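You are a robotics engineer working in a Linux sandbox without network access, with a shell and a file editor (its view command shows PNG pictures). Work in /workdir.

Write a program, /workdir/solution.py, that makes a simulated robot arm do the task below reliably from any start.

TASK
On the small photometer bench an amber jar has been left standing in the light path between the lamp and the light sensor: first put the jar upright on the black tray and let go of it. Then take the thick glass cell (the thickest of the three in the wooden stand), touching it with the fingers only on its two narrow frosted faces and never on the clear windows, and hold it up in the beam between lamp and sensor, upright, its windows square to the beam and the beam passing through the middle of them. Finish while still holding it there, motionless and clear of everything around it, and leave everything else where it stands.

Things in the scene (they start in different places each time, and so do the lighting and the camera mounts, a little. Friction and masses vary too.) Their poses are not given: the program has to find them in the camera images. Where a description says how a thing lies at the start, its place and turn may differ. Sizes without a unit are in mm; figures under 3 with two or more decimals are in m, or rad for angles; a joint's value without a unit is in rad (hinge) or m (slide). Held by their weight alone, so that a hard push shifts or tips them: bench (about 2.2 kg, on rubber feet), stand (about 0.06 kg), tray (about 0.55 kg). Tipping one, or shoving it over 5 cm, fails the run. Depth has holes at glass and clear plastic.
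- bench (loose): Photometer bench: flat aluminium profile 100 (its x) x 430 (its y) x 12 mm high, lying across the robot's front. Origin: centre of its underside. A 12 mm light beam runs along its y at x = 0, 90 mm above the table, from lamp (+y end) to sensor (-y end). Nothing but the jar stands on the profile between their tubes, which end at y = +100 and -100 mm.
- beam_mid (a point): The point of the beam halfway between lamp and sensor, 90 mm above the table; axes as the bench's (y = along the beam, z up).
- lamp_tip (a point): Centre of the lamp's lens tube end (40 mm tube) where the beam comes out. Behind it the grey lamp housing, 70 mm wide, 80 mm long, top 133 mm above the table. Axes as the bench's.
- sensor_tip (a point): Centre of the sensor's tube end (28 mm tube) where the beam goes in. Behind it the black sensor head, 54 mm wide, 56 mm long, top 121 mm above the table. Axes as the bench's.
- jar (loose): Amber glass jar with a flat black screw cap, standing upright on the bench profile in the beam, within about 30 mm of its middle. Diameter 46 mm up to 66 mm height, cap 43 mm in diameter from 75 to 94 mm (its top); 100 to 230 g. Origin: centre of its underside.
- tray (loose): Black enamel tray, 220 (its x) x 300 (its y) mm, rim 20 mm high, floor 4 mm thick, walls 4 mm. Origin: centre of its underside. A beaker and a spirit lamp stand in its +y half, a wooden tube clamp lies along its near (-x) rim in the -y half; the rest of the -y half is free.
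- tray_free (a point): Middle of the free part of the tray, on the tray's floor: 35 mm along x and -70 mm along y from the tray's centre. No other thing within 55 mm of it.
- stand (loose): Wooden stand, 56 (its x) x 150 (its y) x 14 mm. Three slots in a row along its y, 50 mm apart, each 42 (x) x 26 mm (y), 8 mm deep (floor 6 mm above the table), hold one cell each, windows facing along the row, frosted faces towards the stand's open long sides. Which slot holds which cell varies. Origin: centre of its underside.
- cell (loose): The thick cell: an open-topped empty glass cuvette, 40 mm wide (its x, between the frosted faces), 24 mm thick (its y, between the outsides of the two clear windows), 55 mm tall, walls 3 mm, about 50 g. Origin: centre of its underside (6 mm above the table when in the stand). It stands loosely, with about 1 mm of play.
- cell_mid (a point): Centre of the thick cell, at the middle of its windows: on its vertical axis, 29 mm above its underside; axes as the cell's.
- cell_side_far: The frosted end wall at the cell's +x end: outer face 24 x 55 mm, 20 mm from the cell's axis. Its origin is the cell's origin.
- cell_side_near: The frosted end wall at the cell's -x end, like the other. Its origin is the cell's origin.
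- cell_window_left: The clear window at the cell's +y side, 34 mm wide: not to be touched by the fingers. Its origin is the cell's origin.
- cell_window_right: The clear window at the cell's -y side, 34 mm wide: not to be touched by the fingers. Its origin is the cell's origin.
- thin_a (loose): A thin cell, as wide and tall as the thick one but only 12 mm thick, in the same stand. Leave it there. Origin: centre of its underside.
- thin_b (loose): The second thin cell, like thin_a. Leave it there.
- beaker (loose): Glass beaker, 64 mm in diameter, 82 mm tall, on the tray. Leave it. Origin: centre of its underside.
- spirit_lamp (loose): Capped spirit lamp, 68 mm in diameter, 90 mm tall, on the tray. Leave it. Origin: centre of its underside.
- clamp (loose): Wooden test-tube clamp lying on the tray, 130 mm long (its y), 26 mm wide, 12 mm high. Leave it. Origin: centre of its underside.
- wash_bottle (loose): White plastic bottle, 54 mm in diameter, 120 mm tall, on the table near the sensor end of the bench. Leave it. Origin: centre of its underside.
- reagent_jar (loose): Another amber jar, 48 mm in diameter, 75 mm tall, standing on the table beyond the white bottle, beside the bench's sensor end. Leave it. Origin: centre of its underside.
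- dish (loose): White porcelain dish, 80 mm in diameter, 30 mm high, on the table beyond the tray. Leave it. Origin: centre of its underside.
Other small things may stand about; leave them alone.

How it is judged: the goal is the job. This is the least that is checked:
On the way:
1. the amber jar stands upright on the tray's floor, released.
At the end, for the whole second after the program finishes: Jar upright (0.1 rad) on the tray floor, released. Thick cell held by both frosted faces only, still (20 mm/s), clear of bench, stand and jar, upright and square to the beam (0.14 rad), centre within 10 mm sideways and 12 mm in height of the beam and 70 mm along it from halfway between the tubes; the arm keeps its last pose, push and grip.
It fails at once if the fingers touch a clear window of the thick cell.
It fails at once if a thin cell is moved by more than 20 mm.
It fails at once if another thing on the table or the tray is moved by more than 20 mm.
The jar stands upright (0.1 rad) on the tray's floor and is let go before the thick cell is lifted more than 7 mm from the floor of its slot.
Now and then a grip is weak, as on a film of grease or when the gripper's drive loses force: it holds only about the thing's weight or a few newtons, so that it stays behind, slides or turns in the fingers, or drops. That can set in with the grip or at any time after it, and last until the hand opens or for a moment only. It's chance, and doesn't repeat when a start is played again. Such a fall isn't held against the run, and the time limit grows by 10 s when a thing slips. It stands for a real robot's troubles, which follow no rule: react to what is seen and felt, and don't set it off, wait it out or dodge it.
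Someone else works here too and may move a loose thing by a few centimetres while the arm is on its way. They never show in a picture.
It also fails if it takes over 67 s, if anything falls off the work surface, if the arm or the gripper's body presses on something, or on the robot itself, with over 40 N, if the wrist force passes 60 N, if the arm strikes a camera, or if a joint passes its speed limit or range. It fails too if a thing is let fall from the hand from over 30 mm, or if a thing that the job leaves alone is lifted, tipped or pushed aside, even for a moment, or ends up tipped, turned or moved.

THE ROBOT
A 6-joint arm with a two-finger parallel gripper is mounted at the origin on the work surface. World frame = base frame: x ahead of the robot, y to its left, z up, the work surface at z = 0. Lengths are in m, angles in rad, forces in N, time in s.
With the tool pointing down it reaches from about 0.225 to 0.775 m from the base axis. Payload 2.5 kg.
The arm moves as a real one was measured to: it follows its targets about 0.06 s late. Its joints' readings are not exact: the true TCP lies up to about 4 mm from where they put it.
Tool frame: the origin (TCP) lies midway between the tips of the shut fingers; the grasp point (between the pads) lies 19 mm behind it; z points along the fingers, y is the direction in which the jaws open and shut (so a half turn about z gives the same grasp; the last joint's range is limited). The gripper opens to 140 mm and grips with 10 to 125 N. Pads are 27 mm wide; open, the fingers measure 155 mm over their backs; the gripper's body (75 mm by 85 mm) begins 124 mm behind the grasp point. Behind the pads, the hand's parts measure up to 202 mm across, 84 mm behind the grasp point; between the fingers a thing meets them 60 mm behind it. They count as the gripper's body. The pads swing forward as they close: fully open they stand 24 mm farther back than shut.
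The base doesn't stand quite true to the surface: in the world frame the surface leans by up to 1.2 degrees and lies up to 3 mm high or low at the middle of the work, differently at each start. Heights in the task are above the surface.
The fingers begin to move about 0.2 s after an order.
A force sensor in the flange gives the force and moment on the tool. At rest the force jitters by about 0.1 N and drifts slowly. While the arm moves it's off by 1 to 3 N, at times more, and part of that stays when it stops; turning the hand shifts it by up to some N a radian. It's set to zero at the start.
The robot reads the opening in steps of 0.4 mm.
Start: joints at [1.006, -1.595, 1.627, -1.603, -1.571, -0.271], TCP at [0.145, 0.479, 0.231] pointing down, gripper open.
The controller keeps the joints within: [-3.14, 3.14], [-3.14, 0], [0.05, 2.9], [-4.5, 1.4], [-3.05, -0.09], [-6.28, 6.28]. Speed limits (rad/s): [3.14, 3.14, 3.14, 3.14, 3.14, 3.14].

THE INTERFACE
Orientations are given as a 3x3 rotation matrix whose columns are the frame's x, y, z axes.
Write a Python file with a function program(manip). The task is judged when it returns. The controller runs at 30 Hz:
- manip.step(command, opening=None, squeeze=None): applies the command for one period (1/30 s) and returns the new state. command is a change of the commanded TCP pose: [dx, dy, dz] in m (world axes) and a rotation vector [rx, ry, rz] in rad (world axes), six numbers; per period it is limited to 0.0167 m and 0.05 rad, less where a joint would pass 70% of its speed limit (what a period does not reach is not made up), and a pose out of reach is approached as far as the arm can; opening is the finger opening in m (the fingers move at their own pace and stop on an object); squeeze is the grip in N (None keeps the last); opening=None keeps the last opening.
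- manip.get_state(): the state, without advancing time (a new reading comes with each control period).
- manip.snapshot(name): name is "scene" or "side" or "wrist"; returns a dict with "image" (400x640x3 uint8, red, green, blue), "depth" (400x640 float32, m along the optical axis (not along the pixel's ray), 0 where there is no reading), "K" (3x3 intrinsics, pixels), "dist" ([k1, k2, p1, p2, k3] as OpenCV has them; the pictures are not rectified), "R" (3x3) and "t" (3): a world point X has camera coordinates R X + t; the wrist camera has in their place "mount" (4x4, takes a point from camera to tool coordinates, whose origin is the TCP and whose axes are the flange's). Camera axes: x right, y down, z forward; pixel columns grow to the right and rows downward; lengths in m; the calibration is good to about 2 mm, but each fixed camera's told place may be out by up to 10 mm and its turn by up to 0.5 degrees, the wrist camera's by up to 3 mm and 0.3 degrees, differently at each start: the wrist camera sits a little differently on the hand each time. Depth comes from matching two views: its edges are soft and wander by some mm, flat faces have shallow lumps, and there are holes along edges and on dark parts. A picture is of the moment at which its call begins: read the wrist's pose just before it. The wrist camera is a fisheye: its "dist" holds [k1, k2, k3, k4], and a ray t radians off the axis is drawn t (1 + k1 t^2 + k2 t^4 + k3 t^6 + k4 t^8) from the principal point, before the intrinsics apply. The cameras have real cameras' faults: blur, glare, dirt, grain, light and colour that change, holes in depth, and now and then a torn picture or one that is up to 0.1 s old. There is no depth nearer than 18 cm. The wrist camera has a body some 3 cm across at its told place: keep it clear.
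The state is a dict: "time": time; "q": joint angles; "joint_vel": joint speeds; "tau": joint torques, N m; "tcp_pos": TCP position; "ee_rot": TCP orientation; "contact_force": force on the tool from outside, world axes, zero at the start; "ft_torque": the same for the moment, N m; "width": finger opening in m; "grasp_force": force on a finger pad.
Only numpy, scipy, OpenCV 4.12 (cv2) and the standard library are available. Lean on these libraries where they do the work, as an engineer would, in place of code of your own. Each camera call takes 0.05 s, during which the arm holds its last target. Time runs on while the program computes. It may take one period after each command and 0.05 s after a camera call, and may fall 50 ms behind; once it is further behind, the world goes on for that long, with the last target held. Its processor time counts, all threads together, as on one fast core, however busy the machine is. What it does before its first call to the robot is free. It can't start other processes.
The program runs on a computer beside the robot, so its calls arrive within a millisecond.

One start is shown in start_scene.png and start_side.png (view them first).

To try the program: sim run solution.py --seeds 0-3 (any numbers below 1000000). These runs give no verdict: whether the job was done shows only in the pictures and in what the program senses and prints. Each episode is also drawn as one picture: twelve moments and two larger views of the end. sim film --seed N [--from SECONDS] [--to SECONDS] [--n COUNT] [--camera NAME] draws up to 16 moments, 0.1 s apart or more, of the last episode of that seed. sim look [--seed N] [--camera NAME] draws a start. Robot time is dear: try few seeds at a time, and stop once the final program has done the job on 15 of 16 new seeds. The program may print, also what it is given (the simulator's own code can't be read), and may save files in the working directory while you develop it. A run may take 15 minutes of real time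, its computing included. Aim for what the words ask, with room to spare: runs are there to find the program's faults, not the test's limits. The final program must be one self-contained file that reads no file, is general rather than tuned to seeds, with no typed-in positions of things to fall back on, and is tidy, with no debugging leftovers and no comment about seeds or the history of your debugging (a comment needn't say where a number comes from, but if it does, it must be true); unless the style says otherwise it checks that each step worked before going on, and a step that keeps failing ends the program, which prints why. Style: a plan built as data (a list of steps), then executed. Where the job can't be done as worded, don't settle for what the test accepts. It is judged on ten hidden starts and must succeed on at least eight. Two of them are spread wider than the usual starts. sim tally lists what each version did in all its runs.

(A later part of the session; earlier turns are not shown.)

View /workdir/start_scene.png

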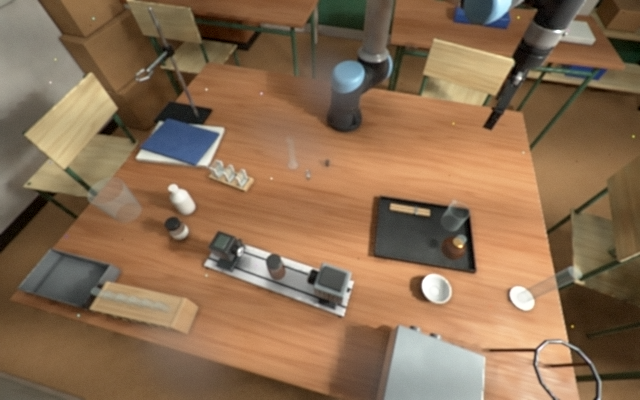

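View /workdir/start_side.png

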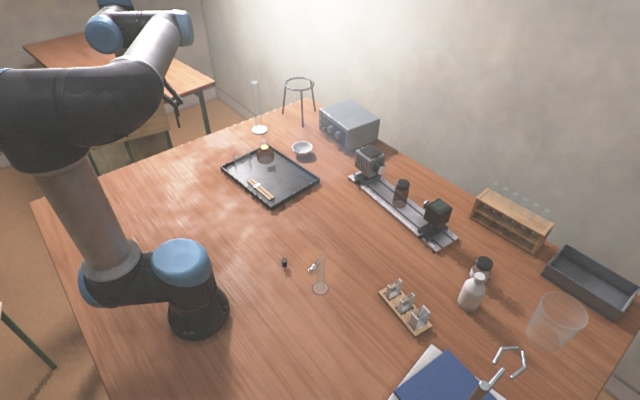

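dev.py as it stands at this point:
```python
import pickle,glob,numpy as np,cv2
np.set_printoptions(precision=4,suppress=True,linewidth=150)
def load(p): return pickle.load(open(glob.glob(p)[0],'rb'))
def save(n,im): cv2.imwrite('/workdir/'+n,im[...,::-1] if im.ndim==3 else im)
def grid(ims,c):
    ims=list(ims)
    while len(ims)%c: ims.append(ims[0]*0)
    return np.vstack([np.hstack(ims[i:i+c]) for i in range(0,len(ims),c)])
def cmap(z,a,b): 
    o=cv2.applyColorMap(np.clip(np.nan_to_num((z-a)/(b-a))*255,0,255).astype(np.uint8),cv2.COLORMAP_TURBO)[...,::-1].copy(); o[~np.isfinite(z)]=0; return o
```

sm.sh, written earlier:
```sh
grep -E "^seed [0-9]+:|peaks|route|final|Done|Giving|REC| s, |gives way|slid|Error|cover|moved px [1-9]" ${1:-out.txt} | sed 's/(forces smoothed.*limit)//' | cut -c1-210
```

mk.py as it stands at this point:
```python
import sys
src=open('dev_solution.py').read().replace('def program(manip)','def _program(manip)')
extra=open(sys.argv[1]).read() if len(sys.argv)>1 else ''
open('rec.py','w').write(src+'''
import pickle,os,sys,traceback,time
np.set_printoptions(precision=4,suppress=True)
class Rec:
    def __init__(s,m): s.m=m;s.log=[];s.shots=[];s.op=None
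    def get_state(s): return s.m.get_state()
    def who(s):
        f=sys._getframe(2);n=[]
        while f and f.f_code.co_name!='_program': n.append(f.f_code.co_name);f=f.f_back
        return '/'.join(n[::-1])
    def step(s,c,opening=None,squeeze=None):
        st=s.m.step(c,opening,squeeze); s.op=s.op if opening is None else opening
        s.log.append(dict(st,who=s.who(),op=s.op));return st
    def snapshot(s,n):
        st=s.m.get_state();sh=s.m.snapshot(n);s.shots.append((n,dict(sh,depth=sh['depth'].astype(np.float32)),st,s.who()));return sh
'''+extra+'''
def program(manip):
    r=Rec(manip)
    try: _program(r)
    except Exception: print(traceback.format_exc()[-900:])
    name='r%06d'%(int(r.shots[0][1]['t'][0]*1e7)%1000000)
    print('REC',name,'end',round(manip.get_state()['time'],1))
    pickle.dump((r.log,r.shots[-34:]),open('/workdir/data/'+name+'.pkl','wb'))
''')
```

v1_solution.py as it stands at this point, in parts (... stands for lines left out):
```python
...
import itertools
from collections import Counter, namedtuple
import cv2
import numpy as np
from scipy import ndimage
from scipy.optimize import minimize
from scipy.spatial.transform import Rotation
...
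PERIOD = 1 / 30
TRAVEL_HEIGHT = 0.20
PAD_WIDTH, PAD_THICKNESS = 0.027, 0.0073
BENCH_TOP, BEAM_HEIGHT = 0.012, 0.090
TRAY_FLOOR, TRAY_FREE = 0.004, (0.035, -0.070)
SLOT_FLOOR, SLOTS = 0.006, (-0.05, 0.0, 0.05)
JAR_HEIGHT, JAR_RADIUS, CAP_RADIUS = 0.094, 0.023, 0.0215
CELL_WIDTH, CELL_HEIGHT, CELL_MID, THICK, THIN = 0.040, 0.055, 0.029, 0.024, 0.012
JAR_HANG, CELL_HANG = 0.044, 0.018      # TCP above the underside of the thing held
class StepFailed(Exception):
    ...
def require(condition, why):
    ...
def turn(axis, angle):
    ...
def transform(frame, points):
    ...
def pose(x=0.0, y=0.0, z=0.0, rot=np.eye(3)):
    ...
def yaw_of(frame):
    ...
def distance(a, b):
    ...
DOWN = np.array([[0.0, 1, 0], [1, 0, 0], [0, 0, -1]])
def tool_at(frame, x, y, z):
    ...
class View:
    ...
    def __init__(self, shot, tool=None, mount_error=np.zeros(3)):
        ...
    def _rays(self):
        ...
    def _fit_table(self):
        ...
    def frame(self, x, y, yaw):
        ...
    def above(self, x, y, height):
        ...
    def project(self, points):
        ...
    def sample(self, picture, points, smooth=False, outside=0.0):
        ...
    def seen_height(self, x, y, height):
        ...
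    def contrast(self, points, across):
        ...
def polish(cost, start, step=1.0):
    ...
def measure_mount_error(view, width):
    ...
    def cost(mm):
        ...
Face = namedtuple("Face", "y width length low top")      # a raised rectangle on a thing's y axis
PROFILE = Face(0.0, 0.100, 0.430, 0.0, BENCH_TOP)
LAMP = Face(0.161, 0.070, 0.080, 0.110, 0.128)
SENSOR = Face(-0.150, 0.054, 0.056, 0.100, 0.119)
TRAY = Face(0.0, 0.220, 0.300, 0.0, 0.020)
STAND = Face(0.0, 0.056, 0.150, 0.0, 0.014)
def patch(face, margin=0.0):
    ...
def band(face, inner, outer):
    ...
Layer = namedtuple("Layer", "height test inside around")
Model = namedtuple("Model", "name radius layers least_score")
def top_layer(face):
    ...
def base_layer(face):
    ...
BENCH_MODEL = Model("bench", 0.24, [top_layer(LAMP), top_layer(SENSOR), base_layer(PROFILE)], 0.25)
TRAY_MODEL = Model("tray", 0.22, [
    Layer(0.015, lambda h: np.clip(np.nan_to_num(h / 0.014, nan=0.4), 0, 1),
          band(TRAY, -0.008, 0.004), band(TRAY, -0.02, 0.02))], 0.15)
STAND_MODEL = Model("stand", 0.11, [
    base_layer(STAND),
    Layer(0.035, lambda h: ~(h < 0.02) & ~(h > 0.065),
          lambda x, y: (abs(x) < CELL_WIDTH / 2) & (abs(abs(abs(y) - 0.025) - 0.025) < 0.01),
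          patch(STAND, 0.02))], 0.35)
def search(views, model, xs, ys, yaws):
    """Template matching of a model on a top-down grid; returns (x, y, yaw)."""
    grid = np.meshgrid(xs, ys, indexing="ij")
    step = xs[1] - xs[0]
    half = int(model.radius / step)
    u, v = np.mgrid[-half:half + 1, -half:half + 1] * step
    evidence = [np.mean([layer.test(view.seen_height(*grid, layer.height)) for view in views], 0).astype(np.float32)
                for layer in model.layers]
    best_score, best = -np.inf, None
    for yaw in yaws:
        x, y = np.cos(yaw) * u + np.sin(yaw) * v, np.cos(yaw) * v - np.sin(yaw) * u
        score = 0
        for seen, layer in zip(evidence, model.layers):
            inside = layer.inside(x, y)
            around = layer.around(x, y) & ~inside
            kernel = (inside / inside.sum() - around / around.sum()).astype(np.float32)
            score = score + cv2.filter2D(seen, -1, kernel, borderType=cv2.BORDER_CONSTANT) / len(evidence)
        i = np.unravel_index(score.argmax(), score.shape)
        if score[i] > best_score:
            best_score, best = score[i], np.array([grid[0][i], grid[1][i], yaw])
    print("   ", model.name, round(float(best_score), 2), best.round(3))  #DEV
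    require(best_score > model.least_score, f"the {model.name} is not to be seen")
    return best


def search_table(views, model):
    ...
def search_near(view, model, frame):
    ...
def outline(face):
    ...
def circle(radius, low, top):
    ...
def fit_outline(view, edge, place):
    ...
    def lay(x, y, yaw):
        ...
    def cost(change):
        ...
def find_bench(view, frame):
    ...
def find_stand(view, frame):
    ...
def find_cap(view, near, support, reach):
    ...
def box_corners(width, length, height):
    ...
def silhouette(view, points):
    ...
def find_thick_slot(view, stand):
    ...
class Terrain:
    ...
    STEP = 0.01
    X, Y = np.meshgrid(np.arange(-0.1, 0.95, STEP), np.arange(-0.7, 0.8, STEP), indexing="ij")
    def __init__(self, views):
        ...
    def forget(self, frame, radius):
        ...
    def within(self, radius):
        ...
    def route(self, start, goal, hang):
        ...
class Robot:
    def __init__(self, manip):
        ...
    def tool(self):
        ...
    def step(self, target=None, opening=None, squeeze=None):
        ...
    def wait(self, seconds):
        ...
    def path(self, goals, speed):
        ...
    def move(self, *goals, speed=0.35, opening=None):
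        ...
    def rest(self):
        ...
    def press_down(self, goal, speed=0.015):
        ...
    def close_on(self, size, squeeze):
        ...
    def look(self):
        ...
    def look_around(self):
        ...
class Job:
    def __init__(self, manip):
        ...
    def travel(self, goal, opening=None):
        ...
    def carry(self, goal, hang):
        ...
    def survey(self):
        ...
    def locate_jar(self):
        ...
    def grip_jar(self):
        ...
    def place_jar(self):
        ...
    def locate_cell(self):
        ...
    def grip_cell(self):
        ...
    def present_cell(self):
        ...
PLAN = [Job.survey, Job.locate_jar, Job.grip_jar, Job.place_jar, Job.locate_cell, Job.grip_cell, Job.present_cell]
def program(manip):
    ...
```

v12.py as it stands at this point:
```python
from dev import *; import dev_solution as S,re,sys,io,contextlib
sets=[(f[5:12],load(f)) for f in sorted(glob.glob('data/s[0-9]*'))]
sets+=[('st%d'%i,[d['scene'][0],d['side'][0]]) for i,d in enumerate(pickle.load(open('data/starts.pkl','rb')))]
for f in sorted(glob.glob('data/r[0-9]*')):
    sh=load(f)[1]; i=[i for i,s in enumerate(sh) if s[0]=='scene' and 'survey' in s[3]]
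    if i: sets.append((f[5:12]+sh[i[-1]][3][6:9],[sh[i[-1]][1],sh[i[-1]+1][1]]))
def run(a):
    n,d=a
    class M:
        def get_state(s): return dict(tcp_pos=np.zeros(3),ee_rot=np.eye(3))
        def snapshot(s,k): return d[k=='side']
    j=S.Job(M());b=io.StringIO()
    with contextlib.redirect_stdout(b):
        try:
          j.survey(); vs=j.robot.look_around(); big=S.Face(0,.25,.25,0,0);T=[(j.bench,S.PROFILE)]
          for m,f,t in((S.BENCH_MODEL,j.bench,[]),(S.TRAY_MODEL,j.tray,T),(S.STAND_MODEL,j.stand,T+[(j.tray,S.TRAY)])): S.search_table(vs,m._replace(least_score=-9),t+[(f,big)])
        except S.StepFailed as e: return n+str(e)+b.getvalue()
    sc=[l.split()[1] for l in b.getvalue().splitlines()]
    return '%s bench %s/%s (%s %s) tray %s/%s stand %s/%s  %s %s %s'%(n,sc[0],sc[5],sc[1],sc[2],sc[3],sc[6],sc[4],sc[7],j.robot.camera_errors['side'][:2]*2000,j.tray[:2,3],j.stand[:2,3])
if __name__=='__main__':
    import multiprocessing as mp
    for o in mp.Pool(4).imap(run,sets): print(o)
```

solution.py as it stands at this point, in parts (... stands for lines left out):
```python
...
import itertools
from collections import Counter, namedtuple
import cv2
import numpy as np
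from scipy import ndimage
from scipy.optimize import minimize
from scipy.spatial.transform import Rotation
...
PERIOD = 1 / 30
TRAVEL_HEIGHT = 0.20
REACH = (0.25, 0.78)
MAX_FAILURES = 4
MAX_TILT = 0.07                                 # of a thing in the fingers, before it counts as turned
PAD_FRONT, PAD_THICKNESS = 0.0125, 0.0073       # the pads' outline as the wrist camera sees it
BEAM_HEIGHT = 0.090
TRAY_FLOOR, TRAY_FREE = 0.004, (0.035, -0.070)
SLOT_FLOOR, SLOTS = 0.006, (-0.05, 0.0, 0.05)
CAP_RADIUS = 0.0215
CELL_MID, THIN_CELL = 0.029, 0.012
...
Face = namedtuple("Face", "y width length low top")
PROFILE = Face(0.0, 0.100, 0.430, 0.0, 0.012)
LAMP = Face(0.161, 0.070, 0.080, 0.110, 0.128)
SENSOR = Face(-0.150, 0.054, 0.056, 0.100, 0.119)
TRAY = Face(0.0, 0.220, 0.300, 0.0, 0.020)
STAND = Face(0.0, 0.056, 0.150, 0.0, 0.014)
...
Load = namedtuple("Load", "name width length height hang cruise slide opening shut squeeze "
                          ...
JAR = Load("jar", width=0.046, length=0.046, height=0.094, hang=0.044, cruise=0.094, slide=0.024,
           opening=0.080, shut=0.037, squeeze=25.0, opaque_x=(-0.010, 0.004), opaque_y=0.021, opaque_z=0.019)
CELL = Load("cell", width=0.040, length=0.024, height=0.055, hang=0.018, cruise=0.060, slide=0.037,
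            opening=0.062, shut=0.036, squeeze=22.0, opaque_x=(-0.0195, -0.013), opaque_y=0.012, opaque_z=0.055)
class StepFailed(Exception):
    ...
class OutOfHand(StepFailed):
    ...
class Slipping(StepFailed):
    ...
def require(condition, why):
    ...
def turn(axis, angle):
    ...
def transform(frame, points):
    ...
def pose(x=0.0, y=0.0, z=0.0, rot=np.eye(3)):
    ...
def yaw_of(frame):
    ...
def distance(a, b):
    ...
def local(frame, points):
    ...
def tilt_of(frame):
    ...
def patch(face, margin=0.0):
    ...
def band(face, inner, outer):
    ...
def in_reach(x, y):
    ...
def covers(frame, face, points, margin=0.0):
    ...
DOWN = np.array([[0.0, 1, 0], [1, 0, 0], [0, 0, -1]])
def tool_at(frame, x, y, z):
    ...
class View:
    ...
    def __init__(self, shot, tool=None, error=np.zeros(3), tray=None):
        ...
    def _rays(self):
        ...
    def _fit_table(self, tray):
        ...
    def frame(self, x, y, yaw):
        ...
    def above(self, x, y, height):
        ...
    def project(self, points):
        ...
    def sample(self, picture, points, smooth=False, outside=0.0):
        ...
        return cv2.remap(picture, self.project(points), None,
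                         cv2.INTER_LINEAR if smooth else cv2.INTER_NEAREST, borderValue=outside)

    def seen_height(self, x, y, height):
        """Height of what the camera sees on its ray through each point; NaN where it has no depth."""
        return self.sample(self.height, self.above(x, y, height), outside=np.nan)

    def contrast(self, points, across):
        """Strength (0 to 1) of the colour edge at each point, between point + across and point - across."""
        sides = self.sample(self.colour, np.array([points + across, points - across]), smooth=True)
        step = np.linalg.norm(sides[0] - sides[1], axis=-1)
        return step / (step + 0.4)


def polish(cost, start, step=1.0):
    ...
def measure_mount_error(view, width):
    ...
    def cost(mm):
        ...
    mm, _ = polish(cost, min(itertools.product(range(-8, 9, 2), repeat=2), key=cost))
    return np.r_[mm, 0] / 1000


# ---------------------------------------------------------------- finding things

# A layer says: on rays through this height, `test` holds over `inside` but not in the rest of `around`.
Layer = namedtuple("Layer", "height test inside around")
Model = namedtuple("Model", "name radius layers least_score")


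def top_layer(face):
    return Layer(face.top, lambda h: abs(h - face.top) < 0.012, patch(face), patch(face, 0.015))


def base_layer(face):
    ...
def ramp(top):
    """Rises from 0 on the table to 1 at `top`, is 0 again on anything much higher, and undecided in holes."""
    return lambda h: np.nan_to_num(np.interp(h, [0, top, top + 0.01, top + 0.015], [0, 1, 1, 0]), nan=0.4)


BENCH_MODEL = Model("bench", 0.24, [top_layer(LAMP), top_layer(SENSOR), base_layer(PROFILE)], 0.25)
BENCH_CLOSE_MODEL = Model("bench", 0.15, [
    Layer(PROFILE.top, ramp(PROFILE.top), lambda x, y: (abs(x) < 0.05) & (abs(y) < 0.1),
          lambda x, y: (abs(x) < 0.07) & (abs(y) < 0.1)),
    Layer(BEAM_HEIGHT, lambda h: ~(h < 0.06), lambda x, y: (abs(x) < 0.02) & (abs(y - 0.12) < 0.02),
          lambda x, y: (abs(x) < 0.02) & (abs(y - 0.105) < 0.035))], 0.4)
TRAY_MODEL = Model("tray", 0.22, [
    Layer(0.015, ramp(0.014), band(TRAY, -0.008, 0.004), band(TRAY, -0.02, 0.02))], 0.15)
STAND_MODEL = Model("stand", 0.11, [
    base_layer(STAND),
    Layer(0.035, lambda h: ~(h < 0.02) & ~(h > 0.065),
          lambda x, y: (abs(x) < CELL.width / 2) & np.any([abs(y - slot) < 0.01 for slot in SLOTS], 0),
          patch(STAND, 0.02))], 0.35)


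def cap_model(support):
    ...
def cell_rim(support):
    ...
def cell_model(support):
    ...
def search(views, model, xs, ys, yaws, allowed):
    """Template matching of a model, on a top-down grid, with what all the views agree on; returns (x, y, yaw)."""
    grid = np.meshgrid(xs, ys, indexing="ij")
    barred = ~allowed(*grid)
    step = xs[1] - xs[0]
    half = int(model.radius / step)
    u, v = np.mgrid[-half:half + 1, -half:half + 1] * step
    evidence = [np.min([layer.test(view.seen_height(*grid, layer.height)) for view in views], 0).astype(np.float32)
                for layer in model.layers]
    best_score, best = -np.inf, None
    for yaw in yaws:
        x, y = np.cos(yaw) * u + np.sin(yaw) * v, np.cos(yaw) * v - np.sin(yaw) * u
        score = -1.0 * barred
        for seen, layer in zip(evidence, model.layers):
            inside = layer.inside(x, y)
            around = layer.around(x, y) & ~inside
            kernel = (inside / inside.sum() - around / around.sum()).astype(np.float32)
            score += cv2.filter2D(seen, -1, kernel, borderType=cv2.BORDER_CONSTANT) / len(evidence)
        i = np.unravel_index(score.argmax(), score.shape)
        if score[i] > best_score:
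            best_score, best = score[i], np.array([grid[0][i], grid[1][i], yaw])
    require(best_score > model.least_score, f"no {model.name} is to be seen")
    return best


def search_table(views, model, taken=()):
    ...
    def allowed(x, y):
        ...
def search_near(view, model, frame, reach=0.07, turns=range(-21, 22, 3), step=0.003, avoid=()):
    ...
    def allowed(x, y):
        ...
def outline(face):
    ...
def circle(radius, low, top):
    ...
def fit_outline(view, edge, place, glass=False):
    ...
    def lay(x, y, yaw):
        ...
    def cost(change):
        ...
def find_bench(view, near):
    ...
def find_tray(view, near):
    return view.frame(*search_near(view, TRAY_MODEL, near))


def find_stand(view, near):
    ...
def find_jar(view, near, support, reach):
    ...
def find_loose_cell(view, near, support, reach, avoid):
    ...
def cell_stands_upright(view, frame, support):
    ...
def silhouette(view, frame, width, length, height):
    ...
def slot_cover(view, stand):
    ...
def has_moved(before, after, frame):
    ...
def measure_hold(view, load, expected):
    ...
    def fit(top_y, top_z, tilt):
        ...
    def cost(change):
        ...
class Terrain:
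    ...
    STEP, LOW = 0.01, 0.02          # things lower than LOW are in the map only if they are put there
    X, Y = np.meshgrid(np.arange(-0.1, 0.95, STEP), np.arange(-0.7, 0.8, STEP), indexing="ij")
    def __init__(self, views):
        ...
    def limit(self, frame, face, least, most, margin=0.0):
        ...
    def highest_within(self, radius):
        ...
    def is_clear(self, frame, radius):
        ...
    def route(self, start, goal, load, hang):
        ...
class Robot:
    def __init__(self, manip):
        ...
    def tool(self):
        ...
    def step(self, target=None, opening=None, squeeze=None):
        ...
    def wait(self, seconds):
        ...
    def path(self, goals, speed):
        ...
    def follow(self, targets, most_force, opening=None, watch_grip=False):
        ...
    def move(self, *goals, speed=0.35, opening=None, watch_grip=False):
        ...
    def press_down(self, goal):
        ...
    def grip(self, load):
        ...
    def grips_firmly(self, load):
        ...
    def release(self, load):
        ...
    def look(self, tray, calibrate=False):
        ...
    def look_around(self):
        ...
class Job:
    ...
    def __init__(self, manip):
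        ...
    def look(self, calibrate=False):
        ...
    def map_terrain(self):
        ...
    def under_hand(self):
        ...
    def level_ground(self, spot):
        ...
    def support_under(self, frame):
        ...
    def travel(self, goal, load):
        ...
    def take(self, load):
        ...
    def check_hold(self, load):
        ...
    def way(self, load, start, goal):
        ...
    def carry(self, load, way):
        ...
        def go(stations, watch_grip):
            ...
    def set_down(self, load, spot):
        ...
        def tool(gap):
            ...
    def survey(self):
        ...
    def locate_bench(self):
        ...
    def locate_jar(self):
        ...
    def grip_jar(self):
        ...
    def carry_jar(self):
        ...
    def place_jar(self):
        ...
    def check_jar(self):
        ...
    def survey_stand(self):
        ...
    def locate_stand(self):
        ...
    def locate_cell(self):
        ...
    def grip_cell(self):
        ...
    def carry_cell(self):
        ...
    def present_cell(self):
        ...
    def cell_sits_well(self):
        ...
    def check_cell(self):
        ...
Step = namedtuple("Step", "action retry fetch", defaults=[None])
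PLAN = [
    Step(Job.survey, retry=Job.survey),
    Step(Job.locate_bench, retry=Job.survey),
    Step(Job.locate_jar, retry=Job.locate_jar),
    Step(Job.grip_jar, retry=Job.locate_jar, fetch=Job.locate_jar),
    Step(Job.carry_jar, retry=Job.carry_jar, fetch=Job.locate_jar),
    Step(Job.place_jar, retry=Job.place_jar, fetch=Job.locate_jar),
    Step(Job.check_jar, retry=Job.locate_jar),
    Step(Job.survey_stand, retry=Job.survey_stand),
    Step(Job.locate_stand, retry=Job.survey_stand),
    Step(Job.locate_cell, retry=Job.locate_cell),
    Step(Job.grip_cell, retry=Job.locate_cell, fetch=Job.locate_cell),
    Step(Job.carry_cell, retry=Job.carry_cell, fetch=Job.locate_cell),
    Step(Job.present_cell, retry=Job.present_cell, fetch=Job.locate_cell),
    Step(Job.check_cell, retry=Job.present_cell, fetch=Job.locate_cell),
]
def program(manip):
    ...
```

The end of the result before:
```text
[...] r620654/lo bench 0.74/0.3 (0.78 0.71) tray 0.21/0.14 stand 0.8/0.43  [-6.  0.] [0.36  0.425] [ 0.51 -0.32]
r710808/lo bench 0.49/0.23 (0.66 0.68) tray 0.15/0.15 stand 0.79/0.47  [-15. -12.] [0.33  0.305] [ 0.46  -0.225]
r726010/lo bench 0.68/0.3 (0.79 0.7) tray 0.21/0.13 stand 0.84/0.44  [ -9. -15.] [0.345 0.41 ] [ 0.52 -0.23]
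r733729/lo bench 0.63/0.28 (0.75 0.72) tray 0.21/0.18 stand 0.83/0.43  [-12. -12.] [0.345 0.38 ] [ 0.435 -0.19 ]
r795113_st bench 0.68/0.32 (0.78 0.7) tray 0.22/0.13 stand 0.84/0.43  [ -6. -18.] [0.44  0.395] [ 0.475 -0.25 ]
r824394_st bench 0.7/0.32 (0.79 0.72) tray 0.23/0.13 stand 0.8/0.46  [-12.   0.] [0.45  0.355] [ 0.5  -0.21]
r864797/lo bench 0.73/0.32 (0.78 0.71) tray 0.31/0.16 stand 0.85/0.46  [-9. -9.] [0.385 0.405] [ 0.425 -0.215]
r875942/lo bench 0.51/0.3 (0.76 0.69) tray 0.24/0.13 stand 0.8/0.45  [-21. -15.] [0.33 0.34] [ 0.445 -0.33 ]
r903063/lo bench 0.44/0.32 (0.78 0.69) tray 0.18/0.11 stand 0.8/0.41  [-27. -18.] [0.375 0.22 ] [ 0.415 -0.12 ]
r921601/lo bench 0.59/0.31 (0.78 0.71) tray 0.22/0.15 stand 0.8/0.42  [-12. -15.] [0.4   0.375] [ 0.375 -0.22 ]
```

```bash
cd /workdir; python3 - <<'E'
s=open('dev_solution.py').read()
def rep(a,b):
    global s
    assert s.count(a)==1,(s.count(a),a); s=s.replace(a,b)
rep("np.interp(h, [0, top, top + 0.01, top + 0.015]","np.interp(h, [0, top, 0.025, 0.03]")
rep("is 0 again on anything much higher","is 0 again on anything tall")
rep('''band(TRAY, -0.02, 0.02))], 0.15)''','''band(TRAY, -0.02, 0.02)),
    Layer(TRAY_FLOOR, ramp(TRAY_FLOOR), patch(TRAY), patch(TRAY, 0.03))], 0.18)''')
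rep('''Model = namedtuple("Model", "name radius layers least_score")''','''Model = namedtuple("Model", "name radius layers least_score merge_views", defaults=[np.mean])''')
rep("patch(STAND, 0.02))], 0.35)","patch(STAND, 0.02))], 0.45, merge_views=np.min)")
rep('''    evidence = [np.min([layer.test(view.seen_height(*grid, layer.height)) for view in views], 0).astype(np.float32)
                for layer in model.layers]
''','''    evidence = [model.merge_views([layer.test(view.seen_height(*grid, layer.height)) for view in views], 0)
                for layer in model.layers]
''')
rep("cv2.filter2D(seen, -1, kernel,","cv2.filter2D(np.float32(seen), -1, kernel,")
rep("of a model, on a top-down grid, with what all the views agree on;","of a model on a top-down grid;")
open('dev_solution.py','w').write(s)
open('solution.py','w').write(''.join(l for l in s.splitlines(True) if '#DEV' not in l))
E
OMP_NUM_THREADS=1 OPENBLAS_NUM_THREADS=1 python3 v12.py > o.txt; wc -l o.txt; grep -c "no " o.txt; python3 - <<'E'
import re,numpy as np
for k in['bench','tray','stand']:
    a=np.array(re.findall(k+r' ([\d.]+)/([\d.]+)',open('/workdir/o.txt').read()),float);print(k,len(a),a[:,0].min(),a[:,1].max(),(a[:,0]-a[:,1]).min())
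E
python3 - <<'E'
from dev import *; import dev_solution as S, prev_solution as P
for f in sorted(glob.glob('data/r[0-9]*'))[:8]:
    log,shots=load(f);sv=[s for s in shots if s[0]!='wrist'][:2]
    import io,contextlib
    with contextlib.redirect_stdout(io.StringIO()): t=S.search_table([S.View(s[1]) for s in sv],S.TRAY_MODEL);b=S.search_table([S.View(s[1]) for s in sv],S.BENCH_MODEL)
    print(f)
    for k in ('place_jar','check_jar','present'):
      for nm,sh,st,who in [s for s in shots if s[3].startswith(k)][:1]:
        v=S.View(sh,S.pose(*st['tcp_pos'],st['ee_rot']),tray=t)
        if k=='present': S.find_bench(v,S.pose(.03,-.02)@b)
        else: S.find_tray(v,S.pose(.03,-.02)@t);P.find_tray(v,t)
E
```

```text
48 o.txt
0
bench 48 0.45 0.32 0.13
tray 48 0.21 0.22 0.03
stand 48 0.71 0.55 0.20999999999999996
data/r007717.pkl
    tray 0.39 [0.454 0.277 0.052]
    tray 0.37 [0.454 0.276 0.052]
    tray 0.48 [0.454 0.277 0.052]
    tray 0.47 [0.454 0.276 0.052]
    bench 0.73 [ 0.632 -0.098 -0.052]
    fit 0.74 [631.8 -94.6 -53.7]
data/r021130.pkl
    tray 0.37 [0.328 0.379 0.052]
    tray 0.34 [0.328 0.378 0.052]
    tray 0.47 [0.328 0.379 0.052]
    tray 0.44 [0.328 0.378 0.052]
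    bench 0.74 [ 0.63  -0.14   0.017]
    fit 0.75 [ 630.  -132.4  -33.5]
data/r170986.pkl
    tray 0.37 [ 0.429  0.359 -0.   ]
    tray 0.35 [ 0.429  0.358 -0.   ]
    tray 0.45 [ 0.429  0.359 -0.   ]
    tray 0.43 [ 0.429  0.358 -0.   ]
    bench 0.73 [ 0.62   0.112 -0.122]
    fit 0.73 [ 620.1  120.3 -143.2]
data/r367559.pkl
    tray 0.37 [0.328 0.314 0.052]
    tray 0.36 [0.328 0.313 0.052]
    tray 0.44 [0.328 0.314 0.052]
    tray 0.41 [0.328 0.313 0.052]
    bench 0.72 [ 0.534 -0.07   0.052]
    fit 0.71 [531.4 -66.1  12.5]
data/r368327.pkl
    tray 0.37 [0.406 0.325 0.052]
    tray 0.35 [0.406 0.324 0.052]
    tray 0.48 [0.406 0.325 0.052]
    tray 0.47 [0.406 0.324 0.052]
    bench 0.72 [ 0.592  0.058 -0.122]
    fit 0.64 [ 591.6   54.8 -143.2]
data/r410337.pkl
    tray 0.37 [ 0.393  0.394 -0.087]
    tray 0.34 [ 0.39   0.393 -0.087]
    tray 0.47 [ 0.393  0.394 -0.087]
    tray 0.43 [ 0.39   0.393 -0.087]
    bench 0.74 [ 0.574 -0.183  0.14 ]
    fit 0.69 [ 573.2 -176.1  144. ]
data/r410474.pkl
    tray 0.37 [ 0.373  0.286 -0.087]
    tray 0.34 [ 0.373  0.282 -0.035]
    tray 0.46 [ 0.373  0.283 -0.087]
    tray 0.42 [ 0.373  0.282 -0.087]
    bench 0.73 [ 0.619 -0.028  0.052]
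    fit 0.74 [619.4 -23.2  36.8]
data/r501594.pkl
    tray 0.37 [0.395 0.38  0.087]
    tray 0.34 [0.395 0.376 0.087]
    tray 0.45 [0.395 0.377 0.087]
    tray 0.42 [0.395 0.376 0.087]
    bench 0.75 [ 0.56  -0.08   0.052]
    fit 0.81 [557.7 -75.   -9.1]
```

```bash
cd /workdir; python3 - <<'E'
s=open('dev_solution.py').read()
def rep(a,b):
    global s
    assert s.count(a)==1,(s.count(a),a); s=s.replace(a,b)
rep('''    def contrast(self''','''    def seen_hue(self, x, y, height):
        """How far the hue of a low surface on each of those rays is from the table's; 0 on tall things."""
        hue = self.colour[..., 0] - self.colour[..., 2]
        unlike = abs(hue - np.median(hue[abs(self.height) < 0.002])) * ~(abs(self.height) > 0.025)
        return self.sample(unlike, self.above(x, y, height))

    def contrast(self''')
rep('''Layer = namedtuple("Layer", "height test inside around")''','''Layer = namedtuple("Layer", "height test inside around read", defaults=[View.seen_height])''')
rep("layer.test(view.seen_height(*grid, layer.height))","layer.test(layer.read(view, *grid, layer.height))")
rep('''patch(TRAY), patch(TRAY, 0.03))], 0.18)''','''patch(TRAY), patch(TRAY, 0.03)),
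    Layer(0.012, lambda unlike: unlike > 0.25, patch(TRAY), patch(TRAY, 0.03), View.seen_hue)], 0.2)''')
open('dev_solution.py','w').write(s)
open('solution.py','w').write(''.join(l for l in s.splitlines(True) if '#DEV' not in l))
E
OMP_NUM_THREADS=1 OPENBLAS_NUM_THREADS=1 python3 v12.py > o.txt; wc -l o.txt; grep -c "no " o.txt; python3 - <<'E'
import re,numpy as np
for k in['bench','tray','stand']:
    a=np.array(re.findall(k+r' ([\d.]+)/([\d.]+)',open('/workdir/o.txt').read()),float);print(k,len(a),a[:,0].min(),a[:,1].max(),(a[:,0]-a[:,1]).min())
E
python3 - <<'E'
from dev import *; import dev_solution as S, prev_solution as P,io,contextlib
for f in sorted(glob.glob('data/r[0-9]*')):
    log,shots=load(f);sv=[s for s in shots if s[0]!='wrist'][:2];r=[];b=io.StringIO()
    with contextlib.redirect_stdout(b):
      t=S.search_table([S.View(s[1]) for s in sv],S.TRAY_MODEL)
      for k in ('place_jar','check_jar'):
       for nm,sh,st,who in [s for s in shots if s[3].startswith(k)][:1]:
        v=S.View(sh,S.pose(*st['tcp_pos'],st['ee_rot']),tray=t)
        r.append(round(1000*S.distance(S.find_tray(v,S.pose(.03,-.03)@t),P.find_tray(v,t))))
    print(f,r,[l.split()[1] for l in b.getvalue().splitlines()])
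E
```

```text
48 o.txt
0
bench 48 0.45 0.32 0.13
tray 48 0.34 0.23 0.12999999999999998
stand 48 0.71 0.55 0.20999999999999996
data/r007717.pkl [3, 0] ['0.44', '0.46', '0.37', '0.58', '0.47']
data/r021130.pkl [3, 0] ['0.46', '0.43', '0.34', '0.57', '0.44']
data/r170986.pkl [0, 0] ['0.47', '0.38', '0.35', '0.53', '0.43']
data/r367559.pkl [3, 0] ['0.42', '0.4', '0.36', '0.53', '0.41']
data/r368327.pkl [0, 0] ['0.47', '0.4', '0.35', '0.57', '0.47']
data/r410337.pkl [33, 0] ['0.38', '0.41', '0.34', '0.55', '0.43']
data/r410474.pkl [3, 3] ['0.49', '0.44', '0.34', '0.57', '0.43']
data/r501594.pkl [3, 0] ['0.38', '0.4', '0.34', '0.55', '0.42']
data/r514306.pkl [3, 0] ['0.44', '0.43', '0.36', '0.57', '0.45']
data/r532703.pkl [0, 0] ['0.41', '0.43', '0.38', '0.57', '0.47']
data/r620654.pkl [33, 3] ['0.45', '0.42', '0.36', '0.53', '0.41']
data/r710808.pkl [3, 0] ['0.48', '0.4', '0.36', '0.54', '0.46']
data/r726010.pkl [3, 0] ['0.49', '0.41', '0.38', '0.54', '0.49']
data/r733729.pkl [4, 4] ['0.41', '0.43', '0.35', '0.58', '0.46']
data/r795113.pkl [3, 0] ['0.42', '0.38', '0.35', '0.53', '0.46']
data/r824394.pkl [3, 0] ['0.47', '0.42', '0.34', '0.57', '0.42']
data/r864797.pkl [3, 3] ['0.53', '0.41', '0.36', '0.54', '0.45']
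data/r875942.pkl [3, 0] ['0.45', '0.4', '0.36', '0.53', '0.47']
data/r903063.pkl [3, 0] ['0.49', '0.43', '0.33', '0.58', '0.43']
data/r921601.pkl [0, 0] ['0.46', '0.38', '0.35', '0.52', '0.46']
```

```bash
cd /workdir; python3 - <<'E'
s=open('dev_solution.py').read()
def rep(a,b):
    global s
    assert s.count(a)==1,(s.count(a),a); s=s.replace(a,b)
rep('''TRAY_MODEL = Model("tray", 0.22, [
    Layer(0.015, ramp(0.014), band(TRAY, -0.008, 0.004), band(TRAY, -0.02, 0.02)),
''','''TRAY_RIM = Layer(0.015, ramp(0.014), band(TRAY, -0.008, 0.004), band(TRAY, -0.02, 0.02))
TRAY_CLOSE_MODEL = Model("tray", 0.22, [TRAY_RIM], 0.15)
TRAY_MODEL = Model("tray", 0.22, [
    TRAY_RIM,
''')
rep("search_near(view, TRAY_MODEL, near)","search_near(view, TRAY_CLOSE_MODEL, near)")
open('dev_solution.py','w').write(s)
open('solution.py','w').write(''.join(l for l in s.splitlines(True) if '#DEV' not in l))
E
awk 'length>120' solution.py
python3 - <<'E'
from dev import *; import solution as S, prev_solution as P,io,contextlib
r=[]
for f in sorted(glob.glob('data/r[0-9]*')):
    log,shots=load(f);sv=[s for s in shots if s[0]!='wrist'][:2];b=io.StringIO()
    with contextlib.redirect_stdout(b):
      t=S.search_table([S.View(s[1]) for s in sv],S.TRAY_MODEL)
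      nm,sh,st,who=[s for s in shots if s[3].startswith('place_jar')][0]
      v=S.View(sh,S.pose(*st['tcp_pos'],st['ee_rot']),tray=t)
      r+=[round(1000*S.distance(S.find_tray(v,S.pose(*d)@t),P.find_tray(v,t))) for d in[(.03,-.03),(-.03,.03)]]
print(r)
E
sim run solution.py --seeds 1005,2000-2006 > f2.txt; sed 's/(forces smoothed.*limit)//' f2.txt | grep -v -E "printed|drawn"
```

```text
[0, 0, 0, 0, 0, 0, 0, 0, 0, 0, 0, 0, 0, 0, 0, 0, 0, 0, 0, 0, 0, 0, 0, 0, 0, 0, 0, 0, 0, 0, 0, 0, 0, 0, 0, 0, 0, 0, 0, 0]
seed 1005: ran (28.56 s, 0.94 s of it while the program computed)
  peaks : {'wrist_N': 8.75, 'joint_speed': 0.32}
    The cell's centre is -0.7 mm beside and -0.4 mm above the beam, and the cell is 0.02 rad off square.
    Done: the jar is on the tray and the thick cell is held in the beam.
seed 2000: ran (34.65 s, 1.05 s of it while the program computed)
  peaks : {'wrist_N': 10.21, 'joint_speed': 0.31}
    22.0 s, grip_cell: the grip on the cell is weak
    The cell's centre is -0.6 mm beside and -0.0 mm above the beam, and the cell is 0.03 rad off square.
    Done: the jar is on the tray and the thick cell is held in the beam.
seed 2001: ran (30.65 s, 0.97 s of it while the program computed)
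  peaks : {'wrist_N': 7.12, 'joint_speed': 0.32}
    The cell's centre is -0.4 mm beside and +0.1 mm above the beam, and the cell is 0.00 rad off square.
    Done: the jar is on the tray and the thick cell is held in the beam.
seed 2002: ran (28.73 s, 1.05 s of it while the program computed)
  peaks : {'wrist_N': 12.31, 'joint_speed': 0.3}
    The cell's centre is +0.4 mm beside and +0.1 mm above the beam, and the cell is 0.03 rad off square.
    Done: the jar is on the tray and the thick cell is held in the beam.
seed 2003: ran (27.63 s, 0.92 s of it while the program computed)
  peaks : {'wrist_N': 10.79, 'joint_speed': 0.33}
    The cell's centre is -0.1 mm beside and +0.0 mm above the beam, and the cell is 0.00 rad off square.
    Done: the jar is on the tray and the thick cell is held in the beam.
seed 2004: ran (29.81 s, 1.02 s of it while the program computed)
  peaks : {'wrist_N': 9.04, 'joint_speed': 0.3}
    The cell's centre is +1.1 mm beside and -0.3 mm above the beam, and the cell is 0.03 rad off square.
    Done: the jar is on the tray and the thick cell is held in the beam.
seed 2005: ran (41.23 s, 1.04 s of it while the program computed)
  peaks : {'wrist_N': 12.53, 'joint_speed': 0.34}
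    the grip on the cell gives way: looking for a spot to put it down
    29.1 s, carry_cell: the cell was put down to be gripped afresh
    The cell's centre is -0.8 mm beside and -0.1 mm above the beam, and the cell is 0.02 rad off square.
    Done: the jar is on the tray and the thick cell is held in the beam.
seed 2006: ran (27.64 s, 1.09 s of it while the program computed)
  peaks : {'wrist_N': 8.49, 'joint_speed': 0.32}
    The cell's centre is -0.3 mm beside and -0.2 mm above the beam, and the cell is 0.03 rad off square.
    Done: the jar is on the tray and the thick cell is held in the beam.
8 run
```

```bash
cd /workdir; sim run solution.py --seeds 2007-2015 > f3.txt; sed 's/(forces smoothed.*limit)//' f3.txt | grep -v -E "printed|drawn"; sim tally solution.py; python3 - <<'E'
import cv2,glob,numpy as np
fs=[sorted(glob.glob('/workdir/pics/film_*_%d.png'%s))[-1] for s in range(2000,2016)]
ims=[cv2.imread(f) for f in fs]
g=lambda L:np.vstack([np.hstack(L[i:i+4]) for i in range(0,16,4)])
cv2.imwrite('/workdir/a.png',g([cv2.resize(i[675:,600:],(480,360),interpolation=cv2.INTER_AREA) for i in ims]))
cv2.imwrite('/workdir/b.png',g([np.hstack([i[20:200,20:280],i[470:650,920:1180]]) for i in ims]))
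E
```

View /workdir/a.png

View /workdir/b.png

```text
seed 2007: ran (30.4 s, 1.12 s of it while the program computed)
  peaks : {'wrist_N': 9.76, 'joint_speed': 0.35}
    The cell's centre is -0.9 mm beside and -0.1 mm above the beam, and the cell is 0.04 rad off square.
    Done: the jar is on the tray and the thick cell is held in the beam.
seed 2008: ran (27.57 s, 1.05 s of it while the program computed)
  peaks : {'wrist_N': 8.37, 'joint_speed': 0.31}
    The cell's centre is -0.7 mm beside and -0.3 mm above the beam, and the cell is 0.04 rad off square.
    Done: the jar is on the tray and the thick cell is held in the beam.
seed 2009: ran (30.02 s, 1.01 s of it while the program computed)
  peaks : {'wrist_N': 9.63, 'joint_speed': 0.33}
    The cell's centre is -0.5 mm beside and -0.0 mm above the beam, and the cell is 0.03 rad off square.
    Done: the jar is on the tray and the thick cell is held in the beam.
seed 2010: ran (29.47 s, 0.98 s of it while the program computed)
  peaks : {'wrist_N': 10.82, 'joint_speed': 0.29}
    The cell's centre is -0.7 mm beside and -0.2 mm above the beam, and the cell is 0.00 rad off square.
    Done: the jar is on the tray and the thick cell is held in the beam.
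seed 2011: ran (39.36 s, 1.07 s of it while the program computed)
  peaks : {'wrist_N': 11.49, 'joint_speed': 0.32}
    the grip on the cell gives way: looking for a spot to put it down
    27.8 s, carry_cell: the cell was put down to be gripped afresh
    The cell's centre is -0.4 mm beside and +0.2 mm above the beam, and the cell is 0.00 rad off square.
    Done: the jar is on the tray and the thick cell is held in the beam.
seed 2012: ran (29.91 s, 1.02 s of it while the program computed)
  peaks : {'wrist_N': 7.4, 'joint_speed': 0.32}
    The cell's centre is +0.7 mm beside and -0.4 mm above the beam, and the cell is 0.02 rad off square.
    Done: the jar is on the tray and the thick cell is held in the beam.
seed 2013: ran (29.41 s, 0.92 s of it while the program computed)
  peaks : {'wrist_N': 9.14, 'joint_speed': 0.33}
    The cell's centre is -0.7 mm beside and +0.3 mm above the beam, and the cell is 0.00 rad off square.
    Done: the jar is on the tray and the thick cell is held in the beam.
seed 2014: ran (29.12 s, 1.04 s of it while the program computed)
  peaks : {'wrist_N': 9.75, 'joint_speed': 0.32}
    The cell's centre is -1.3 mm beside and -0.2 mm above the beam, and the cell is 0.02 rad off square.
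    Done: the jar is on the tray and the thick cell is held in the beam.
seed 2015: ran (34.53 s, 0.65 s of it while the program computed)
  peaks : {'wrist_N': 8.82, 'joint_speed': 0.35}
    8.0 s, grip_jar: the jar has not come up with the hand
    The cell's centre is -0.1 mm beside and -0.2 mm above the beam, and the cell is 0.02 rad off square.
    Done: the jar is on the tray and the thick cell is held in the beam.
9 run
versions 1-2: 12 runs
version 3, rec.py: 4 runs, on seeds 0-3; peak wrist force 10 N, highest fall 0 mm, largest shift of a thing to be left alone 0 mm
version 4, rec.py: 4 runs, on seeds 4-7; peak wrist force 8 N, highest fall 0 mm, largest shift of a thing to be left alone 0 mm
version 5, rec.py: 4 runs, on seeds 8-11; peak wrist force 9 N, highest fall 72 mm, largest shift of a thing to be left alone 17 mm
version 6, rec.py: 4 runs, on seeds 9-12; peak wrist force 11 N, highest fall 53 mm, largest shift of a thing to be left alone 0 mm
version 7, rec.py: 4 runs, on seeds 9-11,13; peak wrist force 64 N, highest fall 41 mm, largest shift of a thing to be left alone 0 mm
version 8, rec.py: 8 runs, on seeds 20-27; peak wrist force 15 N, highest fall 0 mm, largest shift of a thing to be left alone 0 mm
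version 9, rec.py: 8 runs, on seeds 28-35; peak wrist force 14 N, highest fall 0 mm, largest shift of a thing to be left alone 0 mm
version 10, rec.py: 4 runs, on seeds 40-43; peak wrist force 18 N, highest fall 0 mm, largest shift of a thing to be left alone 0 mm
version 11, solution.py: 8 runs, on seeds 1000-1007; peak wrist force 12 N, highest fall 0 mm, largest shift of a thing to be left alone 0 mm
version 12, rec.py: 1 runs, on seeds 1005; peak wrist force 66 N, highest fall 0 mm, largest shift of a thing to be left alone 0 mm
version 13, probe2.py: 20 runs, on seeds 100-118,1005; peak wrist force 0 N, highest fall 0 mm, largest shift of a thing to be left alone 0 mm
version 14, solution.py as it stands: 17 runs, on seeds 1005,2000-2015; peak wrist force 12 N, highest fall 0 mm, largest shift of a thing to be left alone 0 mm
```

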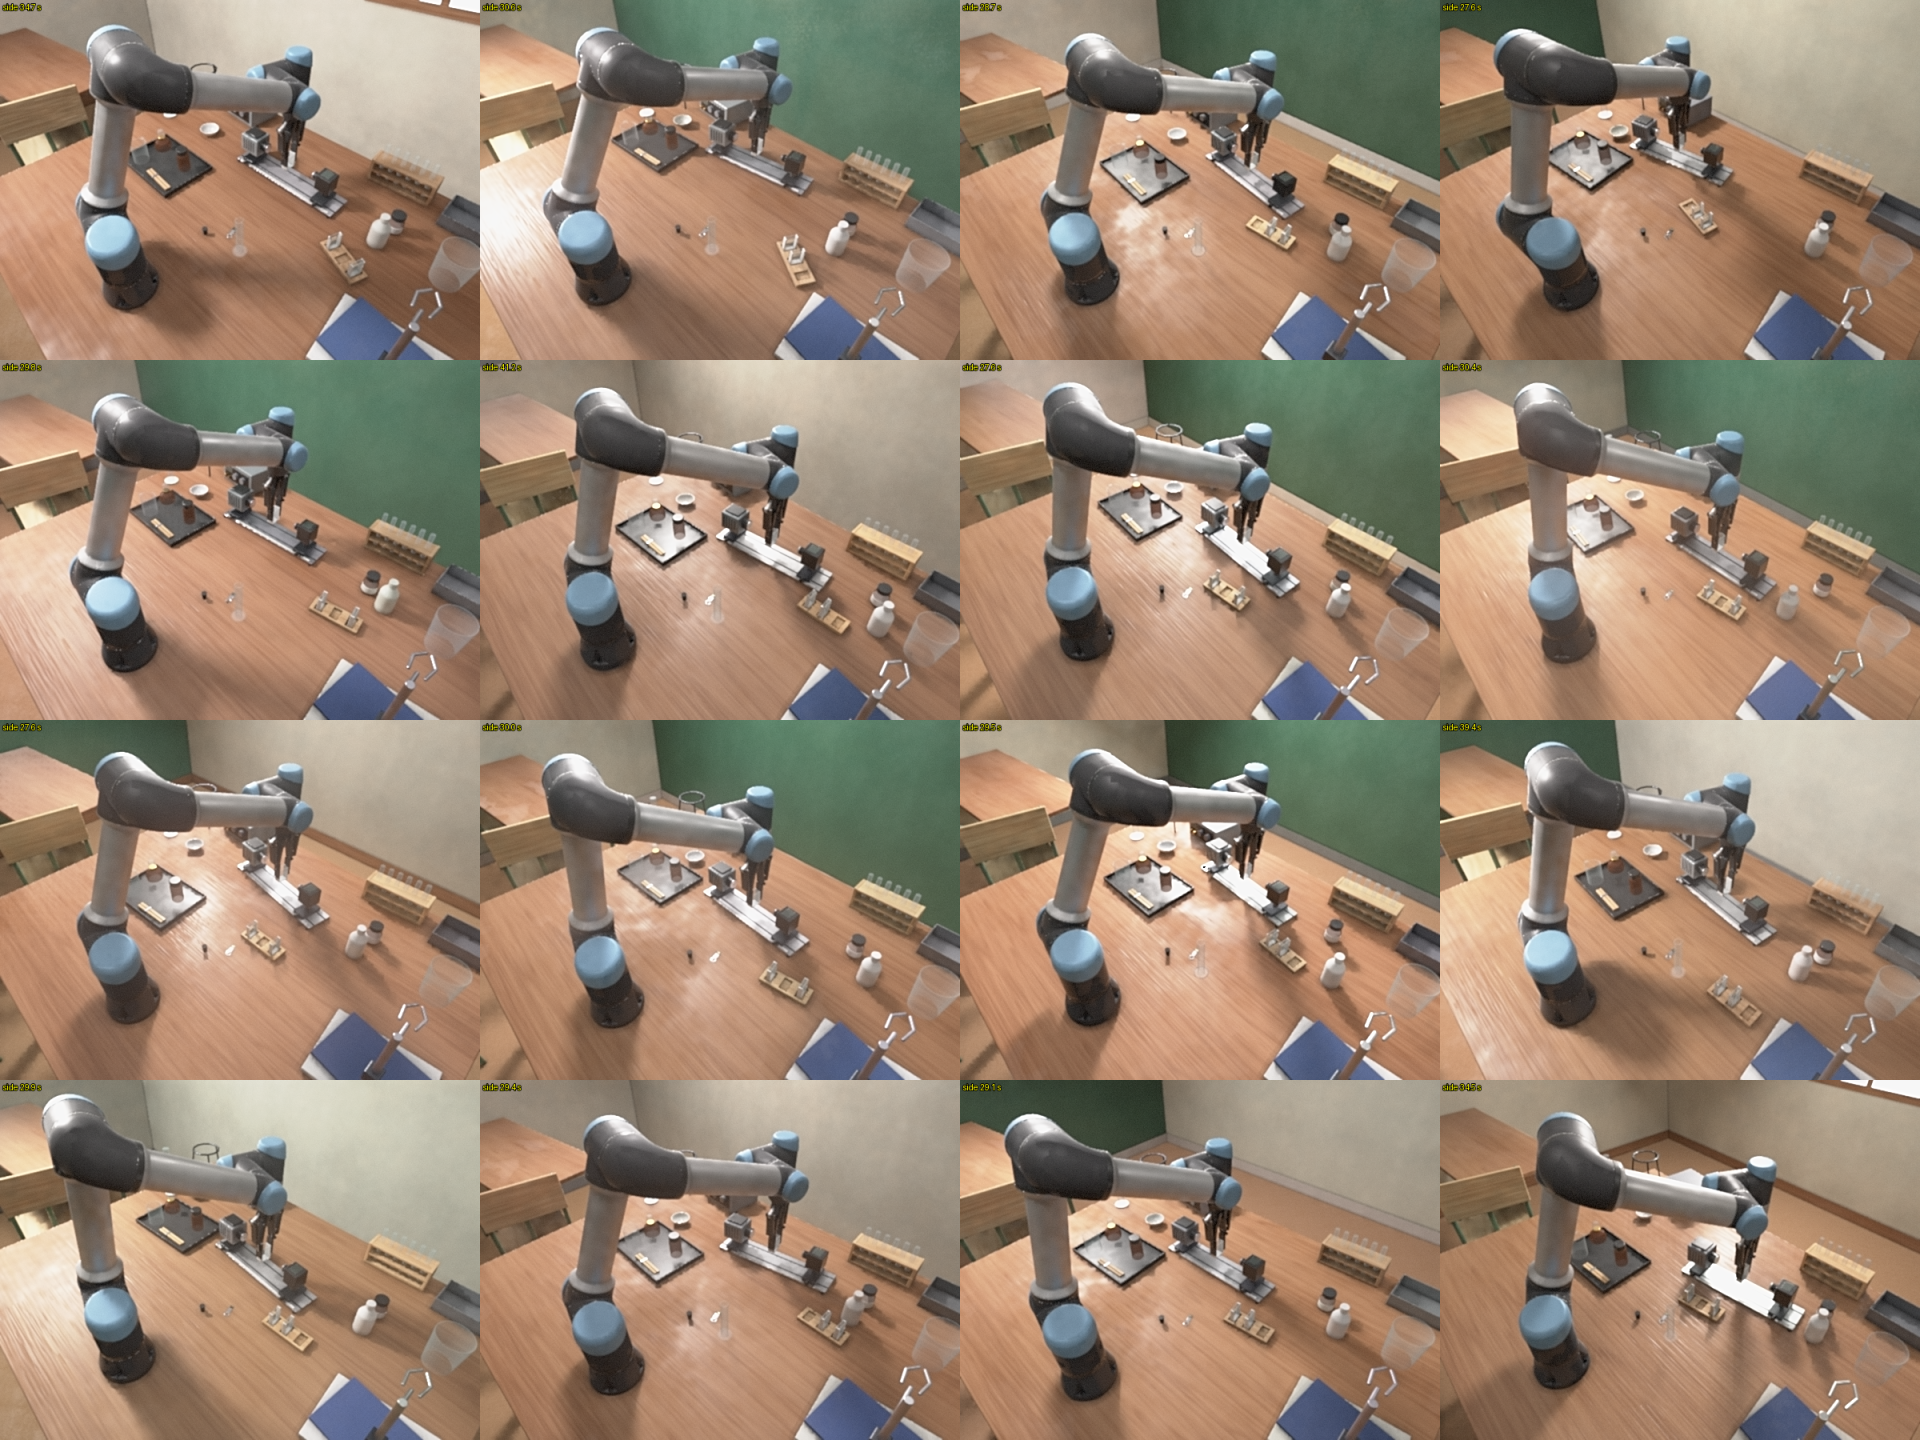

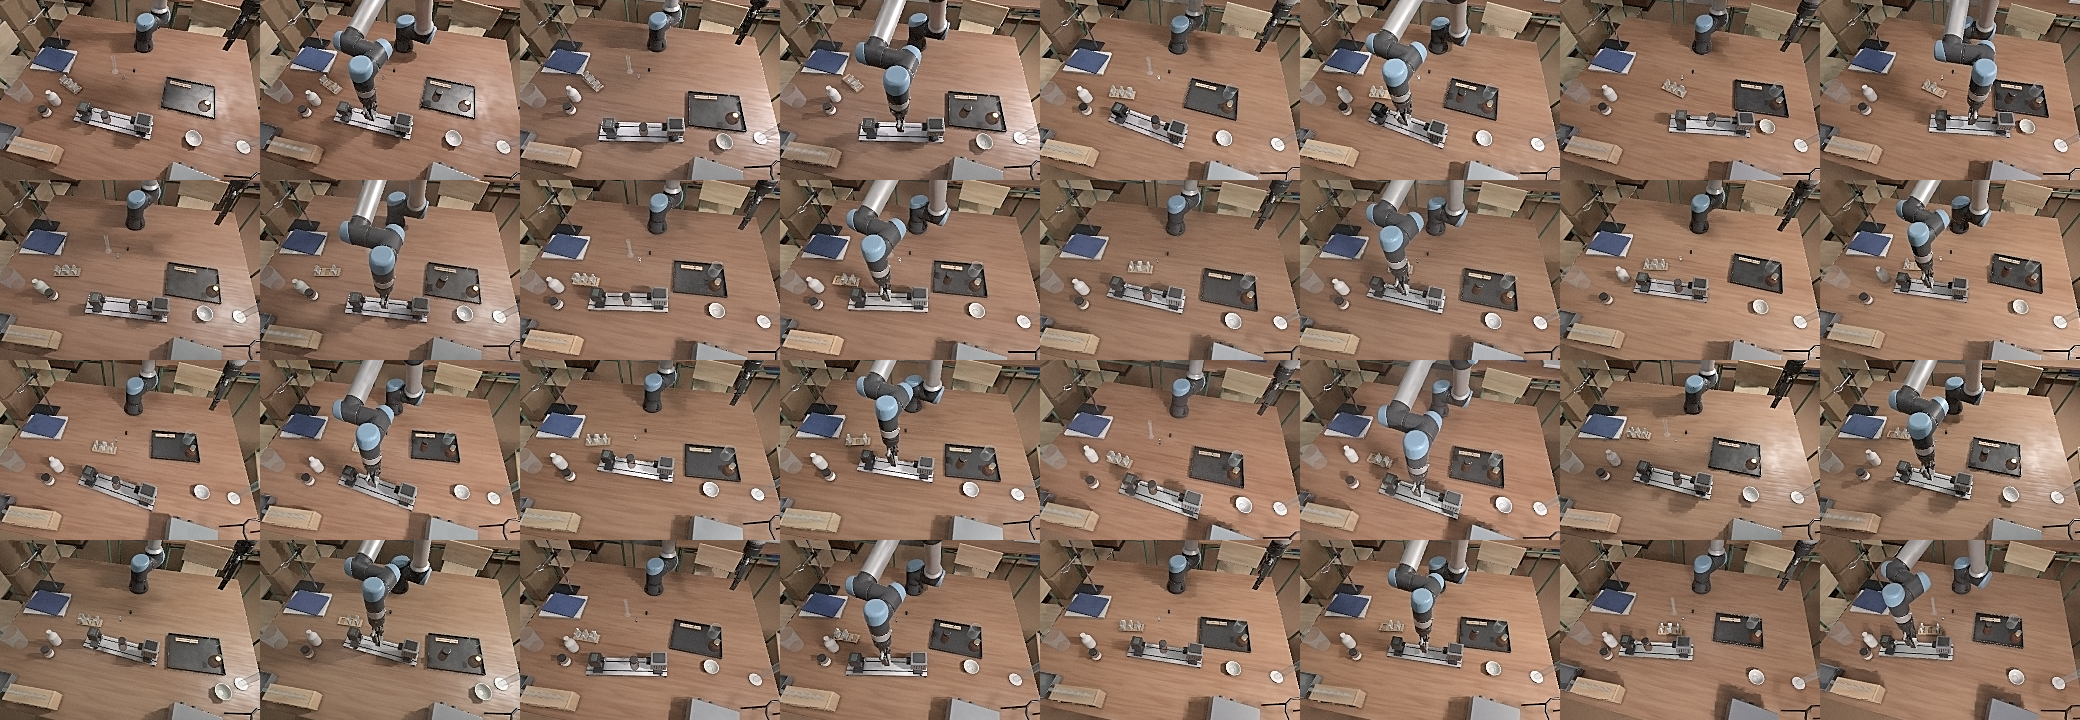

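```bash
cd /workdir; grep -n -i -E "DEV|seed|open\(|pickle" solution.py; grep -n "print(" solution.py; wc -l solution.py; rm -rf data __pycache__; mkdir -p dev; mv v*.py x*.py probe*.py core.py dev.py mk.py mg.py lg.py rec.py sm.sh prev_solution.py dev_solution.py *.txt ?.png dev/; ls; sim tally solution.py | tail -1
```

```text
746:            print(f"{why}: looking for a spot to put it down")
902:        print(f"The cell's centre is {1000 * across:+.1f} mm beside and {1000 * (height - BEAM_HEIGHT):+.1f} mm above "
942:            print(f"{job.robot.state['time']:.1f} s, {name}: {why}")
944:                print(f"Giving up: {name} keeps failing.")
949:    print("Done: the jar is on the tray and the thick cell is held in the beam.")
949 solution.py
dev
pics
solution.py
start_scene.png
start_side.png
version 14, solution.py as it stands: 17 runs, on seeds 1005,2000-2015; peak wrist force 12 N, highest fall 0 mm, largest shift of a thing to be left alone 0 mm
```

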